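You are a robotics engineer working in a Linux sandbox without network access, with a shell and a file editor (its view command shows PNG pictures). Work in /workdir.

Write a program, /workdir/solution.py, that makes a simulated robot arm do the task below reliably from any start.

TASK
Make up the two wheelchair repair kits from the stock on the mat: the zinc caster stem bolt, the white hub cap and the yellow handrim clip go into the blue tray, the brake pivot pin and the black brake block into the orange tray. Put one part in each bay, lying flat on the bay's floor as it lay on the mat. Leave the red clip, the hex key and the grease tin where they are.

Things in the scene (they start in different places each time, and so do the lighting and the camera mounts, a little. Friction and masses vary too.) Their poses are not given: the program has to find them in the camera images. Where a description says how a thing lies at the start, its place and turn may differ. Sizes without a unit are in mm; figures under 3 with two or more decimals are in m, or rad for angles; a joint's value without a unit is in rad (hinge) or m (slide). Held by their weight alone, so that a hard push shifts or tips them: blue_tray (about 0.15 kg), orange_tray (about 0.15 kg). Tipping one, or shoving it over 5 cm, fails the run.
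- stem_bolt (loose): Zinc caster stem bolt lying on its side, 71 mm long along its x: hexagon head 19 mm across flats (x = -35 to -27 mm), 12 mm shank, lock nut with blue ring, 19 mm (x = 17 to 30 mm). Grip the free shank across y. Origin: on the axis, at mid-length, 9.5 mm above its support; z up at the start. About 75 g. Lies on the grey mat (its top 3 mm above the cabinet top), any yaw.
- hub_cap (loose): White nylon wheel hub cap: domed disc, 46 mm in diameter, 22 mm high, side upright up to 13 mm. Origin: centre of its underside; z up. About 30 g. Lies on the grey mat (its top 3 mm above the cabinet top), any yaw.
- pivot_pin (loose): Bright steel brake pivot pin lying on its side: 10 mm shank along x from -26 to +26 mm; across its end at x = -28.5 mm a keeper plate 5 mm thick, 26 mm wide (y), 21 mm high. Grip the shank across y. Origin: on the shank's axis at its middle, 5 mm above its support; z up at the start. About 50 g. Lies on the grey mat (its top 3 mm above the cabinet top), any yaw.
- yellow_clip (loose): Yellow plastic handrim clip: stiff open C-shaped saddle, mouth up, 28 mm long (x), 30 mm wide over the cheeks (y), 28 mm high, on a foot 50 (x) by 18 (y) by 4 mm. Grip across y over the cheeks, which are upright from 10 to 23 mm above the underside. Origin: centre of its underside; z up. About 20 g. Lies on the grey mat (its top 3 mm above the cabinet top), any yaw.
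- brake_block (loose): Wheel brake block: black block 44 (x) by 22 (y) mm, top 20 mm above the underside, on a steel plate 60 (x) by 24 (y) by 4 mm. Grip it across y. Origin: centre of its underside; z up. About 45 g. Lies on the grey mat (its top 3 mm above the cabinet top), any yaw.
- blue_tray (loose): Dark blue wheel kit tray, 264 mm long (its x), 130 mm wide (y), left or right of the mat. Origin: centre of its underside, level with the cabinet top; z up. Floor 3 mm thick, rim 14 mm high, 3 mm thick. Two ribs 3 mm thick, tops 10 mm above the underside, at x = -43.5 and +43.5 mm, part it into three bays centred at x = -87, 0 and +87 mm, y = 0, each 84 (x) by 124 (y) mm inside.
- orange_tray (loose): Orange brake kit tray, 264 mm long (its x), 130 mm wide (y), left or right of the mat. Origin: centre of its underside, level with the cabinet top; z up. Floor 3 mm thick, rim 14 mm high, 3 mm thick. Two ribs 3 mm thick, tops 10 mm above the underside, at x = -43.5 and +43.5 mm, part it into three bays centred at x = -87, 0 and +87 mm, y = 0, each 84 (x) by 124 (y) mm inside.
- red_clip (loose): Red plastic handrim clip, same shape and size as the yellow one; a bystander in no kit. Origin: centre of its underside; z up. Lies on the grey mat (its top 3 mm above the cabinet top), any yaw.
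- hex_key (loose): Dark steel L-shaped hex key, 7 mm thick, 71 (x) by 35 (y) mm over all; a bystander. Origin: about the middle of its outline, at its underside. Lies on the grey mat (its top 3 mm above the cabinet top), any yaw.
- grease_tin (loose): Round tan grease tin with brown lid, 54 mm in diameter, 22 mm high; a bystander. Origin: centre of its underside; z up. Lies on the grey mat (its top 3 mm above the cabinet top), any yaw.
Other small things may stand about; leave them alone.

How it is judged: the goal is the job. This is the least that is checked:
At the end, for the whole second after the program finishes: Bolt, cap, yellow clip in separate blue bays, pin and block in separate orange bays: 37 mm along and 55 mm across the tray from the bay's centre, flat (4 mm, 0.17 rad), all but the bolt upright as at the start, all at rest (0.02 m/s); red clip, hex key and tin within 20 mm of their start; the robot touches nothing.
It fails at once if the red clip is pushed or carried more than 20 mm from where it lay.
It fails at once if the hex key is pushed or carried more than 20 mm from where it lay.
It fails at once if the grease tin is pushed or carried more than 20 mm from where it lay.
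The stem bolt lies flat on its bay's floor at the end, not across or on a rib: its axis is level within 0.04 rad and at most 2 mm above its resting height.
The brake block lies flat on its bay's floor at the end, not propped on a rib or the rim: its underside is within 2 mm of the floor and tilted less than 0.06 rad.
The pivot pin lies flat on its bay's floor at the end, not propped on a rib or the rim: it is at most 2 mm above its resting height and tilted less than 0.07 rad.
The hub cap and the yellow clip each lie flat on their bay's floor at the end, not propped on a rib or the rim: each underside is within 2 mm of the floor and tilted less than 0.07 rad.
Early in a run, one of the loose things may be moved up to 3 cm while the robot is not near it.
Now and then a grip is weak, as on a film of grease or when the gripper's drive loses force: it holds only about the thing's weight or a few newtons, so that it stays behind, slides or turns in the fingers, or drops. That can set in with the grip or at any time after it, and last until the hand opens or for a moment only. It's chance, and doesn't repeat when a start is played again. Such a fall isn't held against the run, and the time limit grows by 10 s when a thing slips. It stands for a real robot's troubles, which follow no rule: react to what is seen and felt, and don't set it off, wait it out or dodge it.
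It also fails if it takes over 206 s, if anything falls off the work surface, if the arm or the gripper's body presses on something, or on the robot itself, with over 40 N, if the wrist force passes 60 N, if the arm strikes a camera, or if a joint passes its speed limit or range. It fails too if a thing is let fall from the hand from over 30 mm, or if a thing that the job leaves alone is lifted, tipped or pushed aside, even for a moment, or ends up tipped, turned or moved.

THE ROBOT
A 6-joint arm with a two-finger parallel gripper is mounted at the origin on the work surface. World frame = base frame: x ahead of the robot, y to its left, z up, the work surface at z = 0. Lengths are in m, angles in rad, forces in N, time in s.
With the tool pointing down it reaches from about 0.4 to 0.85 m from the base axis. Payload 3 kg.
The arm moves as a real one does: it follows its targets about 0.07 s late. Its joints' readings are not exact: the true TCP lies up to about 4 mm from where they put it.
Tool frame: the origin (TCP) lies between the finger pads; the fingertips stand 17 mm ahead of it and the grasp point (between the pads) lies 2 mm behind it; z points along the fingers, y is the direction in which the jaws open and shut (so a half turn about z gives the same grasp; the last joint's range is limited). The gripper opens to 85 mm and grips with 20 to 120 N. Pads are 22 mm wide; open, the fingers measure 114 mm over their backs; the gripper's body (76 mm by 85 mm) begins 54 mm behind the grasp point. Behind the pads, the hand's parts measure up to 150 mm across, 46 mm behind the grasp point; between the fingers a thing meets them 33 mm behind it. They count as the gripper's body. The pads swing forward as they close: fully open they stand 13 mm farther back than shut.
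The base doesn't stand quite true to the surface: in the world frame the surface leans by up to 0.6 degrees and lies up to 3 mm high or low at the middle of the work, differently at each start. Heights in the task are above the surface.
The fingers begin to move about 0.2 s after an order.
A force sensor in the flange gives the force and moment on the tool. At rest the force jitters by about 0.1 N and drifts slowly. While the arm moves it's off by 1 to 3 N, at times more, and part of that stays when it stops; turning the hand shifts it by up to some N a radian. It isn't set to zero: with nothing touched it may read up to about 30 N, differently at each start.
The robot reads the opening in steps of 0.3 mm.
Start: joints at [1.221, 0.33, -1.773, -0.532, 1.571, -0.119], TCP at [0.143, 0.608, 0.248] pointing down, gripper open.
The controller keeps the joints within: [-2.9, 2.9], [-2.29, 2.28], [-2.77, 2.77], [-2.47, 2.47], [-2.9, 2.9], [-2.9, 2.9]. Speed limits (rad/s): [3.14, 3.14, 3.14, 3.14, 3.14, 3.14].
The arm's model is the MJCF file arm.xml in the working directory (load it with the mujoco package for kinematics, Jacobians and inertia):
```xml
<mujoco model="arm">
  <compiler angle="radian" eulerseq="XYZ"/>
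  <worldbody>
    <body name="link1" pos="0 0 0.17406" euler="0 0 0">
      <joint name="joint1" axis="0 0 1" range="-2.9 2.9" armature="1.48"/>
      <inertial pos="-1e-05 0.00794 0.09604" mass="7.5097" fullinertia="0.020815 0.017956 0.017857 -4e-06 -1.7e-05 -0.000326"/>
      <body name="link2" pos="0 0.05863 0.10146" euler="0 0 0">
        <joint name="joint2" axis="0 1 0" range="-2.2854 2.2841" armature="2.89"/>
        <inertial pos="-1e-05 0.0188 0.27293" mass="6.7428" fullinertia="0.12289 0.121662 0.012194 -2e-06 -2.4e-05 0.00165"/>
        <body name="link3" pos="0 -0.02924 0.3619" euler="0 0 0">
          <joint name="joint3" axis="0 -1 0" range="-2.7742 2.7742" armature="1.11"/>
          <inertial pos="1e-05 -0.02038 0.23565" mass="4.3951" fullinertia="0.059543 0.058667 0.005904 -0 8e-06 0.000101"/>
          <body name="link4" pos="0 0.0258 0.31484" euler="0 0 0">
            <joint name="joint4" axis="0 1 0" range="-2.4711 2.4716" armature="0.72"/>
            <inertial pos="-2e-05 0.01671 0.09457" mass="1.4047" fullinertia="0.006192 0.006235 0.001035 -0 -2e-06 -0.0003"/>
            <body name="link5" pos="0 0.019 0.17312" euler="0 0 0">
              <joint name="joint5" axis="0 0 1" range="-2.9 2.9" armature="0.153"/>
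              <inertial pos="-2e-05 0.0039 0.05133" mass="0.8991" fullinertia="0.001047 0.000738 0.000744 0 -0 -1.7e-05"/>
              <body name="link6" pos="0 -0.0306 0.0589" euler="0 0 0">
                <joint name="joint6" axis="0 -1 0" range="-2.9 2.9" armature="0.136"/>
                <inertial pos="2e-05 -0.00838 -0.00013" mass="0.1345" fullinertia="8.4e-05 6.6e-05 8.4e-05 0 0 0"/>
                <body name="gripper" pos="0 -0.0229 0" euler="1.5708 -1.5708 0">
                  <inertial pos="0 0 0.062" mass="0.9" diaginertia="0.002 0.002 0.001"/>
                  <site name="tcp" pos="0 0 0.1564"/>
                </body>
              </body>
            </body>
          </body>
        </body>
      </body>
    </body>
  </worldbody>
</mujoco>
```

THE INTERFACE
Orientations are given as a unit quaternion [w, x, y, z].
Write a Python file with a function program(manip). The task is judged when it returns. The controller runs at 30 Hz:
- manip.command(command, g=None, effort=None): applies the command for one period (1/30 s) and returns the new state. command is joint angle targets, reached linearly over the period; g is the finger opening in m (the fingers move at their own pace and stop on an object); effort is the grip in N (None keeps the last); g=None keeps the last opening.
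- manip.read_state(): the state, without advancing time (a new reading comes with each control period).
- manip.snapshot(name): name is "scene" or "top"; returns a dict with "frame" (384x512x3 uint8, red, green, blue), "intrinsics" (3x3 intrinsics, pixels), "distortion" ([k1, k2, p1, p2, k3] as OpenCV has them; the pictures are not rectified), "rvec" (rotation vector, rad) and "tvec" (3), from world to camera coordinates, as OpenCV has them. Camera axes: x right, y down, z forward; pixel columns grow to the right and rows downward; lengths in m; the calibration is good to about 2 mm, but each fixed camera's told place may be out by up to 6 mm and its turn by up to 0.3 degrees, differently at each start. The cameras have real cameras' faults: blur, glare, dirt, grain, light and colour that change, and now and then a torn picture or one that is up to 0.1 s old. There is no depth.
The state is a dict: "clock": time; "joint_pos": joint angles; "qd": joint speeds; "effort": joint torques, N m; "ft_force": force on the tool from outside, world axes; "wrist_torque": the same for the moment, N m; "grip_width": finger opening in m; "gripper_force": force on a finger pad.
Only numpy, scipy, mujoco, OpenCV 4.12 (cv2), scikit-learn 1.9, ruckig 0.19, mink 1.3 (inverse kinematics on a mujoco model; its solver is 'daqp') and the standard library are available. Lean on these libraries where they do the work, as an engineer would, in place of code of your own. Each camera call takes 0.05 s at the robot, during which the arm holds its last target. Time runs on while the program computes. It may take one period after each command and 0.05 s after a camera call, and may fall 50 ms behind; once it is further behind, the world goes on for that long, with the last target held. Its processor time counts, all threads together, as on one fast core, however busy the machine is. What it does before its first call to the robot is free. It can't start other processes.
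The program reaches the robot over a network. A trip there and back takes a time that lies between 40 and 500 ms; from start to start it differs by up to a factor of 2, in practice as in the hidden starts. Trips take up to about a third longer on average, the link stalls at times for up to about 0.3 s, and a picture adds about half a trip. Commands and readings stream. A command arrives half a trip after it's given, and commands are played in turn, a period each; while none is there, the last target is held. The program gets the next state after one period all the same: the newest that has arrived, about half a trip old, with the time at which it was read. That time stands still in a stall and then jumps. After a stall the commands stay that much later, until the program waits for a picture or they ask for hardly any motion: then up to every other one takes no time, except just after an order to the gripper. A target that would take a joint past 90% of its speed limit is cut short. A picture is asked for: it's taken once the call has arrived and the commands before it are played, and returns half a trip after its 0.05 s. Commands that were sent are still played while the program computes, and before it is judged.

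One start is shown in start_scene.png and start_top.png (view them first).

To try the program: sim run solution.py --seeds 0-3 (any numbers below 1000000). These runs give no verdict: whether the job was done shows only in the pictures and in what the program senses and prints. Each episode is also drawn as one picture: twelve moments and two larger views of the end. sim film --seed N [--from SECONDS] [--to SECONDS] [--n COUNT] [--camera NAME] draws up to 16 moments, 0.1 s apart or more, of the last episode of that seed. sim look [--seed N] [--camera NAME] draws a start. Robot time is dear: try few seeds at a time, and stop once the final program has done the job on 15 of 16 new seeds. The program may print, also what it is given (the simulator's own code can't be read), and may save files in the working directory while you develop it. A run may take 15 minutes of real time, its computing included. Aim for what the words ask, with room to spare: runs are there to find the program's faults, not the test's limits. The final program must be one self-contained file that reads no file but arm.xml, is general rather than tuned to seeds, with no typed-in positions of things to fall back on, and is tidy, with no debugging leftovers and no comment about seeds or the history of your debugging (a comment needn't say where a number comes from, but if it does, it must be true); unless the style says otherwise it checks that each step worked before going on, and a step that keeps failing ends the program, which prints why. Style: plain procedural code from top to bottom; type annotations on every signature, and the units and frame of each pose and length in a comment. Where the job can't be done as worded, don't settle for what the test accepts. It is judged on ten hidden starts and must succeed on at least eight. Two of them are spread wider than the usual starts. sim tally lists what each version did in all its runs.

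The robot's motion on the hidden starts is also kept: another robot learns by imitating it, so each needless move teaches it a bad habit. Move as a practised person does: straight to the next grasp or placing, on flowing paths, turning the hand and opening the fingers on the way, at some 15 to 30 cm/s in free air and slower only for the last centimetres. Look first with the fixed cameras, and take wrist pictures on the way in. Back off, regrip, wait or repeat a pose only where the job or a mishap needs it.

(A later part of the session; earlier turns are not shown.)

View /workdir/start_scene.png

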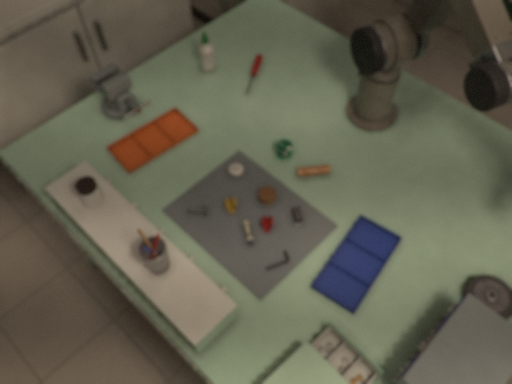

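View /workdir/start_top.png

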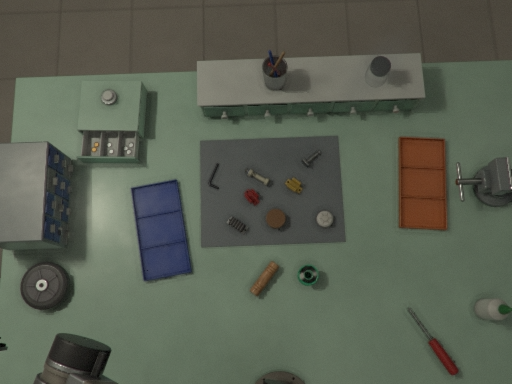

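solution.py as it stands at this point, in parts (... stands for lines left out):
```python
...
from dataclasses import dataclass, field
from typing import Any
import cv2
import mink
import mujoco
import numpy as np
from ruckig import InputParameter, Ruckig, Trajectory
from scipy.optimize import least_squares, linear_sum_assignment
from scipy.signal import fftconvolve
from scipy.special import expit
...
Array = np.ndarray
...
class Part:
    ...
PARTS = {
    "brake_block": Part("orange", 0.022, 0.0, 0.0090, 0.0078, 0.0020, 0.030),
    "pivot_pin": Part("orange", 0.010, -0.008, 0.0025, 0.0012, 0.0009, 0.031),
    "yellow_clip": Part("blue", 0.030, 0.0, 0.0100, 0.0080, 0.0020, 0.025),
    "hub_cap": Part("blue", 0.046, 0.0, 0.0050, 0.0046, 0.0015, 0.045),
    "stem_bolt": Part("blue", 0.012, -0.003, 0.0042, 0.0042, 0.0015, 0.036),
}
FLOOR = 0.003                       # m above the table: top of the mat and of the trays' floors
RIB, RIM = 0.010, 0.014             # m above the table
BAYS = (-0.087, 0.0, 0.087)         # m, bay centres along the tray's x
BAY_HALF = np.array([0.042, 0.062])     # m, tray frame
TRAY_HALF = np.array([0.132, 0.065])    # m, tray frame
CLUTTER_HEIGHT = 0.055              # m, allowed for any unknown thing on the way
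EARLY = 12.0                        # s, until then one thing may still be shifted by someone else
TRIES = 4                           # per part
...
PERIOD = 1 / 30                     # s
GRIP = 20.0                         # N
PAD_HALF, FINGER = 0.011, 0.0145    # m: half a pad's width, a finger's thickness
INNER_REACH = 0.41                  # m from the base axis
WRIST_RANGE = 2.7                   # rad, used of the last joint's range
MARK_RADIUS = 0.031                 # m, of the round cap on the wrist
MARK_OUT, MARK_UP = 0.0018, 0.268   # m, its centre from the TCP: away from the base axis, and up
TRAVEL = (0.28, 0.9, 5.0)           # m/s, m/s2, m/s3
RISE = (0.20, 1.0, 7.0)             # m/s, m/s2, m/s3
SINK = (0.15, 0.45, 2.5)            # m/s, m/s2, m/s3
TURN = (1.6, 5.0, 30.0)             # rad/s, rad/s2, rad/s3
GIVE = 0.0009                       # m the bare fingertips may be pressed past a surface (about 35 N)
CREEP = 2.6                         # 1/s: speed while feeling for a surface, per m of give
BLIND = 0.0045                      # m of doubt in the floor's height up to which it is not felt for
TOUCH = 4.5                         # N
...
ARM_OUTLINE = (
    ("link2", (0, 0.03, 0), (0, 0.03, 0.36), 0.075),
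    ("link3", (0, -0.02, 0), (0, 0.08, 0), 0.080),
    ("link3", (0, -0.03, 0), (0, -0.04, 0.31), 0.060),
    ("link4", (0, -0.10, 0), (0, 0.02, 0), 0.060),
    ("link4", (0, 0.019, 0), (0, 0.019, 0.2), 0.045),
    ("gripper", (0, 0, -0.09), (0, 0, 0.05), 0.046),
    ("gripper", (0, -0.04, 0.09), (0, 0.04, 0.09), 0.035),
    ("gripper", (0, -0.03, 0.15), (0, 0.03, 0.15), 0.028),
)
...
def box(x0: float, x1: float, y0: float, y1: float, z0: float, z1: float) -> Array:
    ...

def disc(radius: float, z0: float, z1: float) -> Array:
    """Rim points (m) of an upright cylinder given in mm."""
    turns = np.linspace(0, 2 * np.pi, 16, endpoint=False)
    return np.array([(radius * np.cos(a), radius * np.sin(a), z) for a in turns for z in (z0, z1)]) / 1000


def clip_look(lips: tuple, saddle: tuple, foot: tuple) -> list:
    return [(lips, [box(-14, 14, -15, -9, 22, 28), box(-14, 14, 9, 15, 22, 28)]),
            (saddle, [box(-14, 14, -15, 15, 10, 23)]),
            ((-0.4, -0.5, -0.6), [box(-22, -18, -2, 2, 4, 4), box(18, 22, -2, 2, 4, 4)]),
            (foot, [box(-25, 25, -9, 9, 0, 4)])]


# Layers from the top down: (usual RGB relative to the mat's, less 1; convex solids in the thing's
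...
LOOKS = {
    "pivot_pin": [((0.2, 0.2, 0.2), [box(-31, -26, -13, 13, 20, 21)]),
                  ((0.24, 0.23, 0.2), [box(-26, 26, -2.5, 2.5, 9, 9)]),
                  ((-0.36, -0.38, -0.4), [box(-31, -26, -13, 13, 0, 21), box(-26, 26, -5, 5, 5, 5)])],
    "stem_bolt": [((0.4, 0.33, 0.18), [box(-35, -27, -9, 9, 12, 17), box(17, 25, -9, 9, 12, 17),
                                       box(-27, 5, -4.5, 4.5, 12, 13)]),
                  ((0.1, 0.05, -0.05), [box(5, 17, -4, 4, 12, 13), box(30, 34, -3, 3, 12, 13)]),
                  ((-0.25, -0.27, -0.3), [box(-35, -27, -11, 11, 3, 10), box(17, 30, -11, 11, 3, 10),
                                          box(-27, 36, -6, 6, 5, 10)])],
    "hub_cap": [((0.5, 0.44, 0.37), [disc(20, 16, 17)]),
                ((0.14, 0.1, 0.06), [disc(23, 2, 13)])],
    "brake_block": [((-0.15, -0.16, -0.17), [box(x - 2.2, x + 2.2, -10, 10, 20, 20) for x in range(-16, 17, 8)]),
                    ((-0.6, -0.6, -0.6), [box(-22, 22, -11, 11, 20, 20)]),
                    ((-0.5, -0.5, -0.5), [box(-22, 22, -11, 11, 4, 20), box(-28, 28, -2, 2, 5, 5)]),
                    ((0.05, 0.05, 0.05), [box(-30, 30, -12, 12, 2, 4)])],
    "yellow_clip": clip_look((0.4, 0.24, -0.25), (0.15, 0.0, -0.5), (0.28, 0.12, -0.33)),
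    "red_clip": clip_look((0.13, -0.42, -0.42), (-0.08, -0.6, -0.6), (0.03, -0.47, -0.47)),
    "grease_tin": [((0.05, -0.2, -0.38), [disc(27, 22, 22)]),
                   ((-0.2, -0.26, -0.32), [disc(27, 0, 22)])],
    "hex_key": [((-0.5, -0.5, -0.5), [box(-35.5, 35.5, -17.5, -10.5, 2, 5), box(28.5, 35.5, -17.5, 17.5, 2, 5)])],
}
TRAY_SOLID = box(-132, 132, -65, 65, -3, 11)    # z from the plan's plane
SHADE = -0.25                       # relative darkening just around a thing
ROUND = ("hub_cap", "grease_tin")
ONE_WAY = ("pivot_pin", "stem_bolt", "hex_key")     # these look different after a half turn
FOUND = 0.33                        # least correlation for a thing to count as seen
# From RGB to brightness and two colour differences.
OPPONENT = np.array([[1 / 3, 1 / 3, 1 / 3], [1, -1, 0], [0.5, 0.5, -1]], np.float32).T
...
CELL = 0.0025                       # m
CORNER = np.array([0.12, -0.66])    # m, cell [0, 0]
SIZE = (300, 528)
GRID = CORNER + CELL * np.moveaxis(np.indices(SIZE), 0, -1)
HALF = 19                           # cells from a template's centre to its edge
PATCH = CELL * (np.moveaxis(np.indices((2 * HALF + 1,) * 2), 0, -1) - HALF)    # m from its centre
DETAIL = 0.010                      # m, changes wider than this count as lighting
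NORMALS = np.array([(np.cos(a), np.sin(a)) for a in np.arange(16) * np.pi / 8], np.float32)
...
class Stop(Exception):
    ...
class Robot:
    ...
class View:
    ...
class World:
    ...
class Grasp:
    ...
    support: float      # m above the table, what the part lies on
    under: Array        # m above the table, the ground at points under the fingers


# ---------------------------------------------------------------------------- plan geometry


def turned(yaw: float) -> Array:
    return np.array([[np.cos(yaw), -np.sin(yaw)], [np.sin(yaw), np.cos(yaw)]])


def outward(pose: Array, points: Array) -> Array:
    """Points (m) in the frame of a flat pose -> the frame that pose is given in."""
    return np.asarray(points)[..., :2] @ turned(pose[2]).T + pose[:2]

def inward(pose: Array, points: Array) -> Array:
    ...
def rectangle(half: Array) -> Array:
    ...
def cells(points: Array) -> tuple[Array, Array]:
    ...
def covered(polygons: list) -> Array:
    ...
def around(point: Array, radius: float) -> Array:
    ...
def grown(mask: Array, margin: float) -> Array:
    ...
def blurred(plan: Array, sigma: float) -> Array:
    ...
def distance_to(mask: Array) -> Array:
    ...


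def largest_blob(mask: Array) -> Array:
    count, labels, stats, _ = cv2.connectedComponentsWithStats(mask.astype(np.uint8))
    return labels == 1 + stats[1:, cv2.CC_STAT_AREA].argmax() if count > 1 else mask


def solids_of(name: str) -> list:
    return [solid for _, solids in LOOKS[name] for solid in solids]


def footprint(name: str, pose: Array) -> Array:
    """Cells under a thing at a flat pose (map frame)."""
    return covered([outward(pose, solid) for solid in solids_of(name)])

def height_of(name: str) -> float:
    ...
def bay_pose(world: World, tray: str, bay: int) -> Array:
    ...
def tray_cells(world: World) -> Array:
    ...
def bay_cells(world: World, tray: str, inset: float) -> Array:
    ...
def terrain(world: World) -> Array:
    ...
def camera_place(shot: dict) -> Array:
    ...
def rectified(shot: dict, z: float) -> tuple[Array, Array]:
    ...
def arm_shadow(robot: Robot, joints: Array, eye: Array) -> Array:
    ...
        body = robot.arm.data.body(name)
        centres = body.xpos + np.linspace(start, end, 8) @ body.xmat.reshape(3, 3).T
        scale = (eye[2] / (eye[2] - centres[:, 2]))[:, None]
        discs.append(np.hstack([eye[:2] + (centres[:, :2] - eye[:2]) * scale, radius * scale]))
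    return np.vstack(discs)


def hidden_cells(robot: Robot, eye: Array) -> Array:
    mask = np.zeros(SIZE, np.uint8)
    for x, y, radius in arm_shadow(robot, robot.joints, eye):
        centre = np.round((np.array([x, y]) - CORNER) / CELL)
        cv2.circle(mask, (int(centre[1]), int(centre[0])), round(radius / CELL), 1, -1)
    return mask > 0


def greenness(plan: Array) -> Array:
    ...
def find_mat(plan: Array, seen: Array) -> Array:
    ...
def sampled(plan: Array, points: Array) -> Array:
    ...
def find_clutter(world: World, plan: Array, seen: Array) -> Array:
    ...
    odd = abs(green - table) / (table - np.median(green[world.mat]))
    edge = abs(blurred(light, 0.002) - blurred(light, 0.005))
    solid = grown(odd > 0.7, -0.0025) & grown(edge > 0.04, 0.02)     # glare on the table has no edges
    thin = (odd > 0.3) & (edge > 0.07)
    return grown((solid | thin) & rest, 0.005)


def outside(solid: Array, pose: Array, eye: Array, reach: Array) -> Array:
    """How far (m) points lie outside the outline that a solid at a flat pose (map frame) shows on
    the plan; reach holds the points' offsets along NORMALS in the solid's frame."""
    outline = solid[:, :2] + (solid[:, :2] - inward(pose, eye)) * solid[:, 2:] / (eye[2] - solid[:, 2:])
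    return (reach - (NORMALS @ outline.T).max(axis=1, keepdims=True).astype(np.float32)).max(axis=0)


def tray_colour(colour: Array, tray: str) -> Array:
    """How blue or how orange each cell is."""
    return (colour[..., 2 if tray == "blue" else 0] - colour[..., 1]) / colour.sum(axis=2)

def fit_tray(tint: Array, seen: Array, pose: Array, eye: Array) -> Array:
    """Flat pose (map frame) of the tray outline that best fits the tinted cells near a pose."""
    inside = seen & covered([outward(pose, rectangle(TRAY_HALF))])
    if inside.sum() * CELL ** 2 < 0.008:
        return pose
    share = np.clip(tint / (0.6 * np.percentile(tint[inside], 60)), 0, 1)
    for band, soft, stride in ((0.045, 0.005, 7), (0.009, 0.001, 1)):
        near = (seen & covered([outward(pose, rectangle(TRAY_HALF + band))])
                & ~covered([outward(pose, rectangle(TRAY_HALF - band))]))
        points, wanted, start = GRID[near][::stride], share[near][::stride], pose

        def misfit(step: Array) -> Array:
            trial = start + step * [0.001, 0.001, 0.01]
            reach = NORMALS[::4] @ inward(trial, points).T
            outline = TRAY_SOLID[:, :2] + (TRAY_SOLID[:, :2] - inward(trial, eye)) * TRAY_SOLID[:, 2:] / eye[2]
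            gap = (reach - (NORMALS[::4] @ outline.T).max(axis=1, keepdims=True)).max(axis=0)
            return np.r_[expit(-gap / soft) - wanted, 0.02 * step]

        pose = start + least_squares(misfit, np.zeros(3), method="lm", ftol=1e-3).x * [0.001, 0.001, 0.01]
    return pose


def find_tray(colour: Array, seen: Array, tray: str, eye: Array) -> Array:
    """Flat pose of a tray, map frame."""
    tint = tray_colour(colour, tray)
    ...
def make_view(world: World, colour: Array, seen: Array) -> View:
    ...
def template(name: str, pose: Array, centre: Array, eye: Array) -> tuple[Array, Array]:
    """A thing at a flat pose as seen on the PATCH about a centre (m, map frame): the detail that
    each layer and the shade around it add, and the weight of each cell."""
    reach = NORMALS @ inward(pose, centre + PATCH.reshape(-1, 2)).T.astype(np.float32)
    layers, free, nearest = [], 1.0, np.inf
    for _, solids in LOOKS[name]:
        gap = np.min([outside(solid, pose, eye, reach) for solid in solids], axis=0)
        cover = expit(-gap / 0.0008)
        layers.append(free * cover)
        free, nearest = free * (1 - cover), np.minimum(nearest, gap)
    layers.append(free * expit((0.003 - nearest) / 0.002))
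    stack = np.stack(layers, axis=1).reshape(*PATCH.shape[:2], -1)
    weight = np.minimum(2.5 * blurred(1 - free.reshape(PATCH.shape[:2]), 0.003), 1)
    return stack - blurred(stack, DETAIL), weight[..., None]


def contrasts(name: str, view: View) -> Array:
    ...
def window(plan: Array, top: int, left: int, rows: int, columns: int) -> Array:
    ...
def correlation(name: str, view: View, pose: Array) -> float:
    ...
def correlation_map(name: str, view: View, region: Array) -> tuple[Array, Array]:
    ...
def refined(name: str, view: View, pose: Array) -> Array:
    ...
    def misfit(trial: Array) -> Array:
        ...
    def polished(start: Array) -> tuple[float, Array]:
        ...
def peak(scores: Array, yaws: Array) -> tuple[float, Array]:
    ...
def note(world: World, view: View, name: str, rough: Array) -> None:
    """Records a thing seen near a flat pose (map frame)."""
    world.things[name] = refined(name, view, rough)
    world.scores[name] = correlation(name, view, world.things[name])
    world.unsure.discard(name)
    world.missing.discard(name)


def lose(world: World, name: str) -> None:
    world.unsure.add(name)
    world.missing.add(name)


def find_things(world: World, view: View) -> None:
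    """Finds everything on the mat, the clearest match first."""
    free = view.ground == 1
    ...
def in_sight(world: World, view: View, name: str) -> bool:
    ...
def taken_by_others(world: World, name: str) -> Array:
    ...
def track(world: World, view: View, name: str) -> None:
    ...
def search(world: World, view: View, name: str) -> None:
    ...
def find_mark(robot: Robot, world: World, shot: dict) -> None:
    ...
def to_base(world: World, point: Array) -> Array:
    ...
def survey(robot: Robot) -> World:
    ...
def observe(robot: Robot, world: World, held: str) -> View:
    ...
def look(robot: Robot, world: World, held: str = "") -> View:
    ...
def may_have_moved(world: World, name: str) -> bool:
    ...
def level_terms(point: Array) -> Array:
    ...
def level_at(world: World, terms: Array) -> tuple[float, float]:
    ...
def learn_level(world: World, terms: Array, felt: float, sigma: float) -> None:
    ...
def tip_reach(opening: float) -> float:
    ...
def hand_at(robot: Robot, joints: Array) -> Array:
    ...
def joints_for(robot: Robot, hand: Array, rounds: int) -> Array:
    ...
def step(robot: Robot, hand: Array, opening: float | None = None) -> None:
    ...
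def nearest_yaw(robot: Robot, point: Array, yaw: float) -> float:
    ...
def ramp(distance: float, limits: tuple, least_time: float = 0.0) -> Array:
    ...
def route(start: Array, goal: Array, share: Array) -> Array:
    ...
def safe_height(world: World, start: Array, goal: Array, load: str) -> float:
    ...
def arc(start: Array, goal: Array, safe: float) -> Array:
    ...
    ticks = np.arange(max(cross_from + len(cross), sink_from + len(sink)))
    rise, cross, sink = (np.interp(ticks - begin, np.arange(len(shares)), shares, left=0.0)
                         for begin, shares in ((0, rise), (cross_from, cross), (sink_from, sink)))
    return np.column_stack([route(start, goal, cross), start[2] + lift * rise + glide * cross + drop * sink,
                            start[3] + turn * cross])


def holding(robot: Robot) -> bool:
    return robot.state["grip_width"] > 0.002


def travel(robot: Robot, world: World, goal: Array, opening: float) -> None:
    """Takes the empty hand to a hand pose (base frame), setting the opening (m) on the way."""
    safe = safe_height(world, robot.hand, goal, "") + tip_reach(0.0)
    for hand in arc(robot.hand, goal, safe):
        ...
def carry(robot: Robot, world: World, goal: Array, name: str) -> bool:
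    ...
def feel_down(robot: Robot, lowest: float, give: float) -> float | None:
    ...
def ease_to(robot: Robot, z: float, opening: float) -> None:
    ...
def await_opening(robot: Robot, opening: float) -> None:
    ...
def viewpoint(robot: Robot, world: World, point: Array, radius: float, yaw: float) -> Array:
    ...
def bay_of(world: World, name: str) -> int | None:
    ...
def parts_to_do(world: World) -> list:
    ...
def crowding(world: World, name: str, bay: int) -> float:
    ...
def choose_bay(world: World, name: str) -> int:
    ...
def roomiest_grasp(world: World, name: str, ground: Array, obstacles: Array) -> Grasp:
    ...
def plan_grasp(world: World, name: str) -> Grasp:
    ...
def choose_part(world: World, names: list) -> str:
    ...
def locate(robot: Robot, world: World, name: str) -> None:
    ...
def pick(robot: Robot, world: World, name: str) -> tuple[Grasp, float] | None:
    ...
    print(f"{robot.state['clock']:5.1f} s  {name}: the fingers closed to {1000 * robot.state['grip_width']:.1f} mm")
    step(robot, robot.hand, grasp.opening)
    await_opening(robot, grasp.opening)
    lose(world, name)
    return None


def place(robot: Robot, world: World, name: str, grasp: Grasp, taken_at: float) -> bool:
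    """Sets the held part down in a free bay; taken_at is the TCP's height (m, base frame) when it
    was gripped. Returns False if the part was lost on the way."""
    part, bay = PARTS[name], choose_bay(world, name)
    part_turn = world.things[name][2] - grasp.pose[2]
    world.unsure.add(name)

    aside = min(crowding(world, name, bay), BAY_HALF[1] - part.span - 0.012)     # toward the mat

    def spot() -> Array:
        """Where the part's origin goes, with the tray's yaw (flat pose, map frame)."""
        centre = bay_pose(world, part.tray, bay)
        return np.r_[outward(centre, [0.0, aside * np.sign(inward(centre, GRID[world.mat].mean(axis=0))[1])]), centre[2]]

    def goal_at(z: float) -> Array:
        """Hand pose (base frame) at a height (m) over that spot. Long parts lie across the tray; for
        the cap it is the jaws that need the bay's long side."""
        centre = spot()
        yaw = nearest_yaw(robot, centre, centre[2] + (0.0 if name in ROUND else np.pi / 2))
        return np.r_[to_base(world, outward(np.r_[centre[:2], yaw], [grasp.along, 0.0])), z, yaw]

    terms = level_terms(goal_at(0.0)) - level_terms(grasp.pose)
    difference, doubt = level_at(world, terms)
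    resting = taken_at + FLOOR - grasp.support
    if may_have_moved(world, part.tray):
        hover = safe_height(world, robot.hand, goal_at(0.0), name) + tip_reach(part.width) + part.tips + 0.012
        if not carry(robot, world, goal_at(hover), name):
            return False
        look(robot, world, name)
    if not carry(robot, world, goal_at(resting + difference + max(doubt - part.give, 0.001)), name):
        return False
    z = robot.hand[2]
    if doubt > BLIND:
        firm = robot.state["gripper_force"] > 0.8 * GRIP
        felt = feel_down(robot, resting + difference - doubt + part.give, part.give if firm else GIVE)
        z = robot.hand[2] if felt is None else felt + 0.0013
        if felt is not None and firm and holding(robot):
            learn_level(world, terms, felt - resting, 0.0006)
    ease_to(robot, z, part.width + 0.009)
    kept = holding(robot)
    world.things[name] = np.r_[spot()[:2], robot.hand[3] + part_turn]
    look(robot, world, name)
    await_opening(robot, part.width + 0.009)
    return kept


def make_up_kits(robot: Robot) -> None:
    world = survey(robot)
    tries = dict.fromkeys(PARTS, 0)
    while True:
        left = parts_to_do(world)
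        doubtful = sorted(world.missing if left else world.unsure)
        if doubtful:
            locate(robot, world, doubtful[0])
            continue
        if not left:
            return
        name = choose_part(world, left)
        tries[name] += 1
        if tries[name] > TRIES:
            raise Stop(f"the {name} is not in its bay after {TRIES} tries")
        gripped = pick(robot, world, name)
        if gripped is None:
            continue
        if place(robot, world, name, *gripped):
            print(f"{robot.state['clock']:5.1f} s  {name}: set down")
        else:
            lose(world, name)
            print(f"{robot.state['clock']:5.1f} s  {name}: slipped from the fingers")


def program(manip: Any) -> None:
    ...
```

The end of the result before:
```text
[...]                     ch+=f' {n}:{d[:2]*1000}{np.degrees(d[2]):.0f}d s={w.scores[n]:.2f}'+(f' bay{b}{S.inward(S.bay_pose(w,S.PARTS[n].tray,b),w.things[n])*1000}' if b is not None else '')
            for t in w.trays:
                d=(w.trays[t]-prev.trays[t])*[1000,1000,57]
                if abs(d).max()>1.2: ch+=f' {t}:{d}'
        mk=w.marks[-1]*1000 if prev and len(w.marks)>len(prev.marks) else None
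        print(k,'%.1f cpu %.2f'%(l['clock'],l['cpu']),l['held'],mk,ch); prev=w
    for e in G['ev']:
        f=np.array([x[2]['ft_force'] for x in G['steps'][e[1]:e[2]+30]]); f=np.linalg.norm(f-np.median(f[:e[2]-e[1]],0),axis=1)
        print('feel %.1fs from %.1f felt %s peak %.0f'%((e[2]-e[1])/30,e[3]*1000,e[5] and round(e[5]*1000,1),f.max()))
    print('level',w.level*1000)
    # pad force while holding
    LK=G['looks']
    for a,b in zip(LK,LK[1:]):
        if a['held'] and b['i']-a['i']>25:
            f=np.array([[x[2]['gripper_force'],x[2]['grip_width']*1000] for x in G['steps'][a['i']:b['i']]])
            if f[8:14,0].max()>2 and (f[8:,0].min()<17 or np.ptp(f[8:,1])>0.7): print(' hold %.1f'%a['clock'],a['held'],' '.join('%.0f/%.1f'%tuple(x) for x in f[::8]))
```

```bash
cd /workdir && cp solution.py dev/solution_before_tidy.py && python - <<'P'
s=open('solution.py').read()
def rep(a,b,n=1):
    global s
    assert s.count(a)==n,(a,s.count(a))
    s=s.replace(a,b)
# one outline routine for things and trays
rep('''def outside(solid: Array, pose: Array, eye: Array, reach: Array) -> Array:
    """How far (m) points lie outside the outline that a solid at a flat pose (map frame) shows on
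    the plan; reach holds the points' offsets along NORMALS in the solid's frame."""
    outline = solid[:, :2] + (solid[:, :2] - inward(pose, eye)) * solid[:, 2:] / (eye[2] - solid[:, 2:])
    return (reach - (NORMALS @ outline.T).max(axis=1, keepdims=True).astype(np.float32)).max(axis=0)
''','''def outside(solid: Array, pose: Array, eye: Array, normals: Array, reach: Array) -> Array:
    """How far (m) points lie outside the outline that a solid at a flat pose (map frame) shows on
    the plan; reach holds the points' offsets (m) along the normals, both in the solid's frame."""
    outline = solid[:, :2] + (solid[:, :2] - inward(pose, eye)) * solid[:, 2:] / (eye[2] - solid[:, 2:])
    return (reach - (normals @ outline.T).max(axis=1, keepdims=True).astype(reach.dtype)).max(axis=0)
''')
rep('''        def misfit(step: Array) -> Array:
            trial = start + step * [0.001, 0.001, 0.01]
            reach = NORMALS[::4] @ inward(trial, points).T
            outline = TRAY_SOLID[:, :2] + (TRAY_SOLID[:, :2] - inward(trial, eye)) * TRAY_SOLID[:, 2:] / eye[2]
            gap = (reach - (NORMALS[::4] @ outline.T).max(axis=1, keepdims=True)).max(axis=0)
            return np.r_[expit(-gap / soft) - wanted, 0.02 * step]

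        pose = start + least_squares(misfit, np.zeros(3), method="lm", ftol=1e-3).x * [0.001, 0.001, 0.01]
''','''        def misfit(change: Array) -> Array:
            trial = start + change * scale
            gap = outside(TRAY_SOLID, trial, eye, sides, sides @ inward(trial, points).T)
            return np.r_[expit(-gap / soft) - wanted, 0.02 * change]

        pose = start + least_squares(misfit, np.zeros(3), method="lm", ftol=1e-3).x * scale
''')
rep('''    share = np.clip(tint / (0.6 * np.percentile(tint[inside], 60)), 0, 1)
''','''    share = np.clip(tint / (0.6 * np.percentile(tint[inside], 60)), 0, 1)
    sides, scale = NORMALS[::4], np.array([0.001, 0.001, 0.01])
''')
rep("outside(solid, pose, eye, reach) for","outside(solid, pose, eye, NORMALS, reach) for")
# no local may hide the function that sets a part down
rep("def place(robot: Robot","def set_down(robot: Robot")
rep("if place(robot, world, name, *gripped)","if set_down(robot, world, name, *gripped)")
rep('''    world.unsure.add(name)

    aside =''','''    world.unsure.add(name)
    aside =''')
rep("# toward the mat","# m, toward the mat")
rep('''def clip_look(lips: tuple, saddle: tuple, foot: tuple) -> list:
''','''def clip_look(lips: tuple, saddle: tuple, foot: tuple) -> list:
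    """A handrim clip's entry in LOOKS, from the colours of its parts."""
''')
rep('''def turned(yaw: float) -> Array:
''','''def turned(yaw: float) -> Array:
    """Rotation matrix for a yaw (rad)."""
''')
rep('''def solids_of(name: str) -> list:
''','''def solids_of(name: str) -> list:
    """Corners (m, the thing's own frame) of each of its solids."""
''')
rep('''def hidden_cells(robot: Robot, eye: Array) -> Array:
''','''def hidden_cells(robot: Robot, eye: Array) -> Array:
    """Cells that the arm, at its last target, hides from the eye (m, map frame)."""
''')
rep('''def lose(world: World, name: str) -> None:
''','''def lose(world: World, name: str) -> None:
    """Records that a part has to be looked for before anything else is done."""
''')
rep('''def holding(robot: Robot) -> bool:
''','''def holding(robot: Robot) -> bool:
    """Whether anything keeps the closed fingers apart."""
''')
rep('''def make_up_kits(robot: Robot) -> None:
''','''def make_up_kits(robot: Robot) -> None:
    """Moves parts until each has been seen in a bay of its own."""
''')
rep('''    """Flat pose (map frame) of the tray outline that best fits the tinted cells near a pose."""''',
'''    """Flat pose of the tray outline that best fits the tinted cells near a flat pose (map frame).
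    Here and below, eye is the camera's place (m, map frame)."""''')
rep("TRAY_SOLID = box(-132, 132, -65, 65, -3, 11)    # z from the plan's plane","TRAY_SOLID = box(-132, 132, -65, 65, -3, 11)    # tray frame, but z from the plan's plane")
open('solution.py','w').write(s)
P
python -m pyflakes solution.py 2>&1 | head; awk 'length>120{print FILENAME": "FNR": "length}' solution.py; cat dev/wrap_tail.py; cat dev/drop_tail.py; sim tally
```

```text
solution.py: 534: 128
solution.py: 952: 122
solution.py: 955: 127
solution.py: 966: 125
solution.py: 1003: 123
solution.py: 1067: 121

# ---- dev logging
import pickle as _p, glob as _g, copy as _c, time as _t, traceback as _tb
_LOG={'steps':[],'looks':[],'ev':[]}
class _M:
    def __init__(s,m): s.m=m; s.st=None
    def read_state(s): return s.m.read_state()
    def command(s,q,g=None,e=None):
        st=s.m.command(q,g,e); _LOG['steps'].append((np.array(q),g,st)); return st
    def snapshot(s,n):
        sh=s.m.snapshot(n); s.shot=sh; s.t=_t.process_time(); return sh
def _snap(robot,w,held):
    _LOG['looks'].append(dict(shot=robot.manip.shot,q=robot.joints.copy(),held=held,i=len(_LOG['steps']),clock=robot.manip.read_state()['clock'],cpu=_t.process_time()-robot.manip.t,
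        world=World(**{k:(v if k in('mat','clutter') else _c.deepcopy(v)) for k,v in vars(w).items()}).__dict__))
_look,_survey,_feel,_program=look,survey,feel_down,program
def look(robot,world,held=''):
    v=_look(robot,world,held); _snap(robot,world,held); return v
def survey(robot):
    w=_survey(robot); _snap(robot,w,''); return w
def feel_down(robot,*a):
    i=len(_LOG['steps']); z=robot.hand[2]; r=_feel(robot,*a); _LOG['ev'].append(('feel',i,len(_LOG['steps']),z,a,r)); return r
def program(manip):
    try: _program(_M(manip))
    finally:
        import os
        n='runs/r%d.pkl'%(int(_t.time()*1000)%10**9); _p.dump(_LOG,open(n,'wb')); print('log',n)
# recovery test: the first try of each part is let go low over an awkward place
_place=place; _done=set()
def place(robot,world,name,grasp,taken_at):
    if name in _done: return _place(robot,world,name,grasp,taken_at)
    _done.add(name); part=PARTS[name]; t=world.trays[part.tray]; world.unsure.add(name)
    side=np.sign(t[1]); m=GRID[world.mat]
    spots={'brake_block':(outward(t,[0.035,0.0]),t[2]+0.3),'pivot_pin':(outward(t,[-0.03,0.01]),t[2]-0.4),
       'yellow_clip':(outward(t,[0.0,-side*0.06]),t[2]+1.2),'hub_cap':(outward(t,[-0.035,0.02]),t[2]),'stem_bolt':(np.array([m[:,0].min()+.03,side*(m[:,1].max()+0.005)]),0.5)}
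    p,yaw=spots[name]
    if not carry(robot,world,np.r_[to_base(world,p),taken_at+0.017,nearest_yaw(robot,p,yaw)],name): return False
    step(robot,robot.hand,part.width+0.02); await_opening(robot,part.width+0.02)
    world.things[name]=np.r_[p+[0.04,-0.04],0]; return False
version 1, dev/cap.py: 2 runs, on seeds 0-1; peak wrist force 0 N, highest fall 0 mm, largest shift of a thing to be left alone 0 mm
version 2, dev/probe.py: 1 runs, on seeds 1; peak wrist force 60 N, highest fall 0 mm, largest shift of a thing to be left alone 0 mm
version 3, dev/probe.py: 1 runs, on seeds 1; peak wrist force 32 N, highest fall 0 mm, largest shift of a thing to be left alone 0 mm
version 4, dev/logged.py: 2 runs, on seeds 1-2; peak wrist force 47 N, highest fall 0 mm, largest shift of a thing to be left alone 0 mm
version 5, dev/logged.py: 1 runs, on seeds 3; peak wrist force 63 N, highest fall 0 mm, largest shift of a thing to be left alone 0 mm
version 6, dev/logged.py: 6 runs, on seeds 3-8; peak wrist force 37 N, highest fall 1 mm, largest shift of a thing to be left alone 0 mm
version 7, dev/logged.py: 1 runs, on seeds 5; peak wrist force 61 N, highest fall 1 mm, largest shift of a thing to be left alone 0 mm
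version 8, dev/logged.py: 1 runs, on seeds 7; peak wrist force 37 N, highest fall 11 mm, largest shift of a thing to be left alone 0 mm
The program as it stands hasn't run.
```

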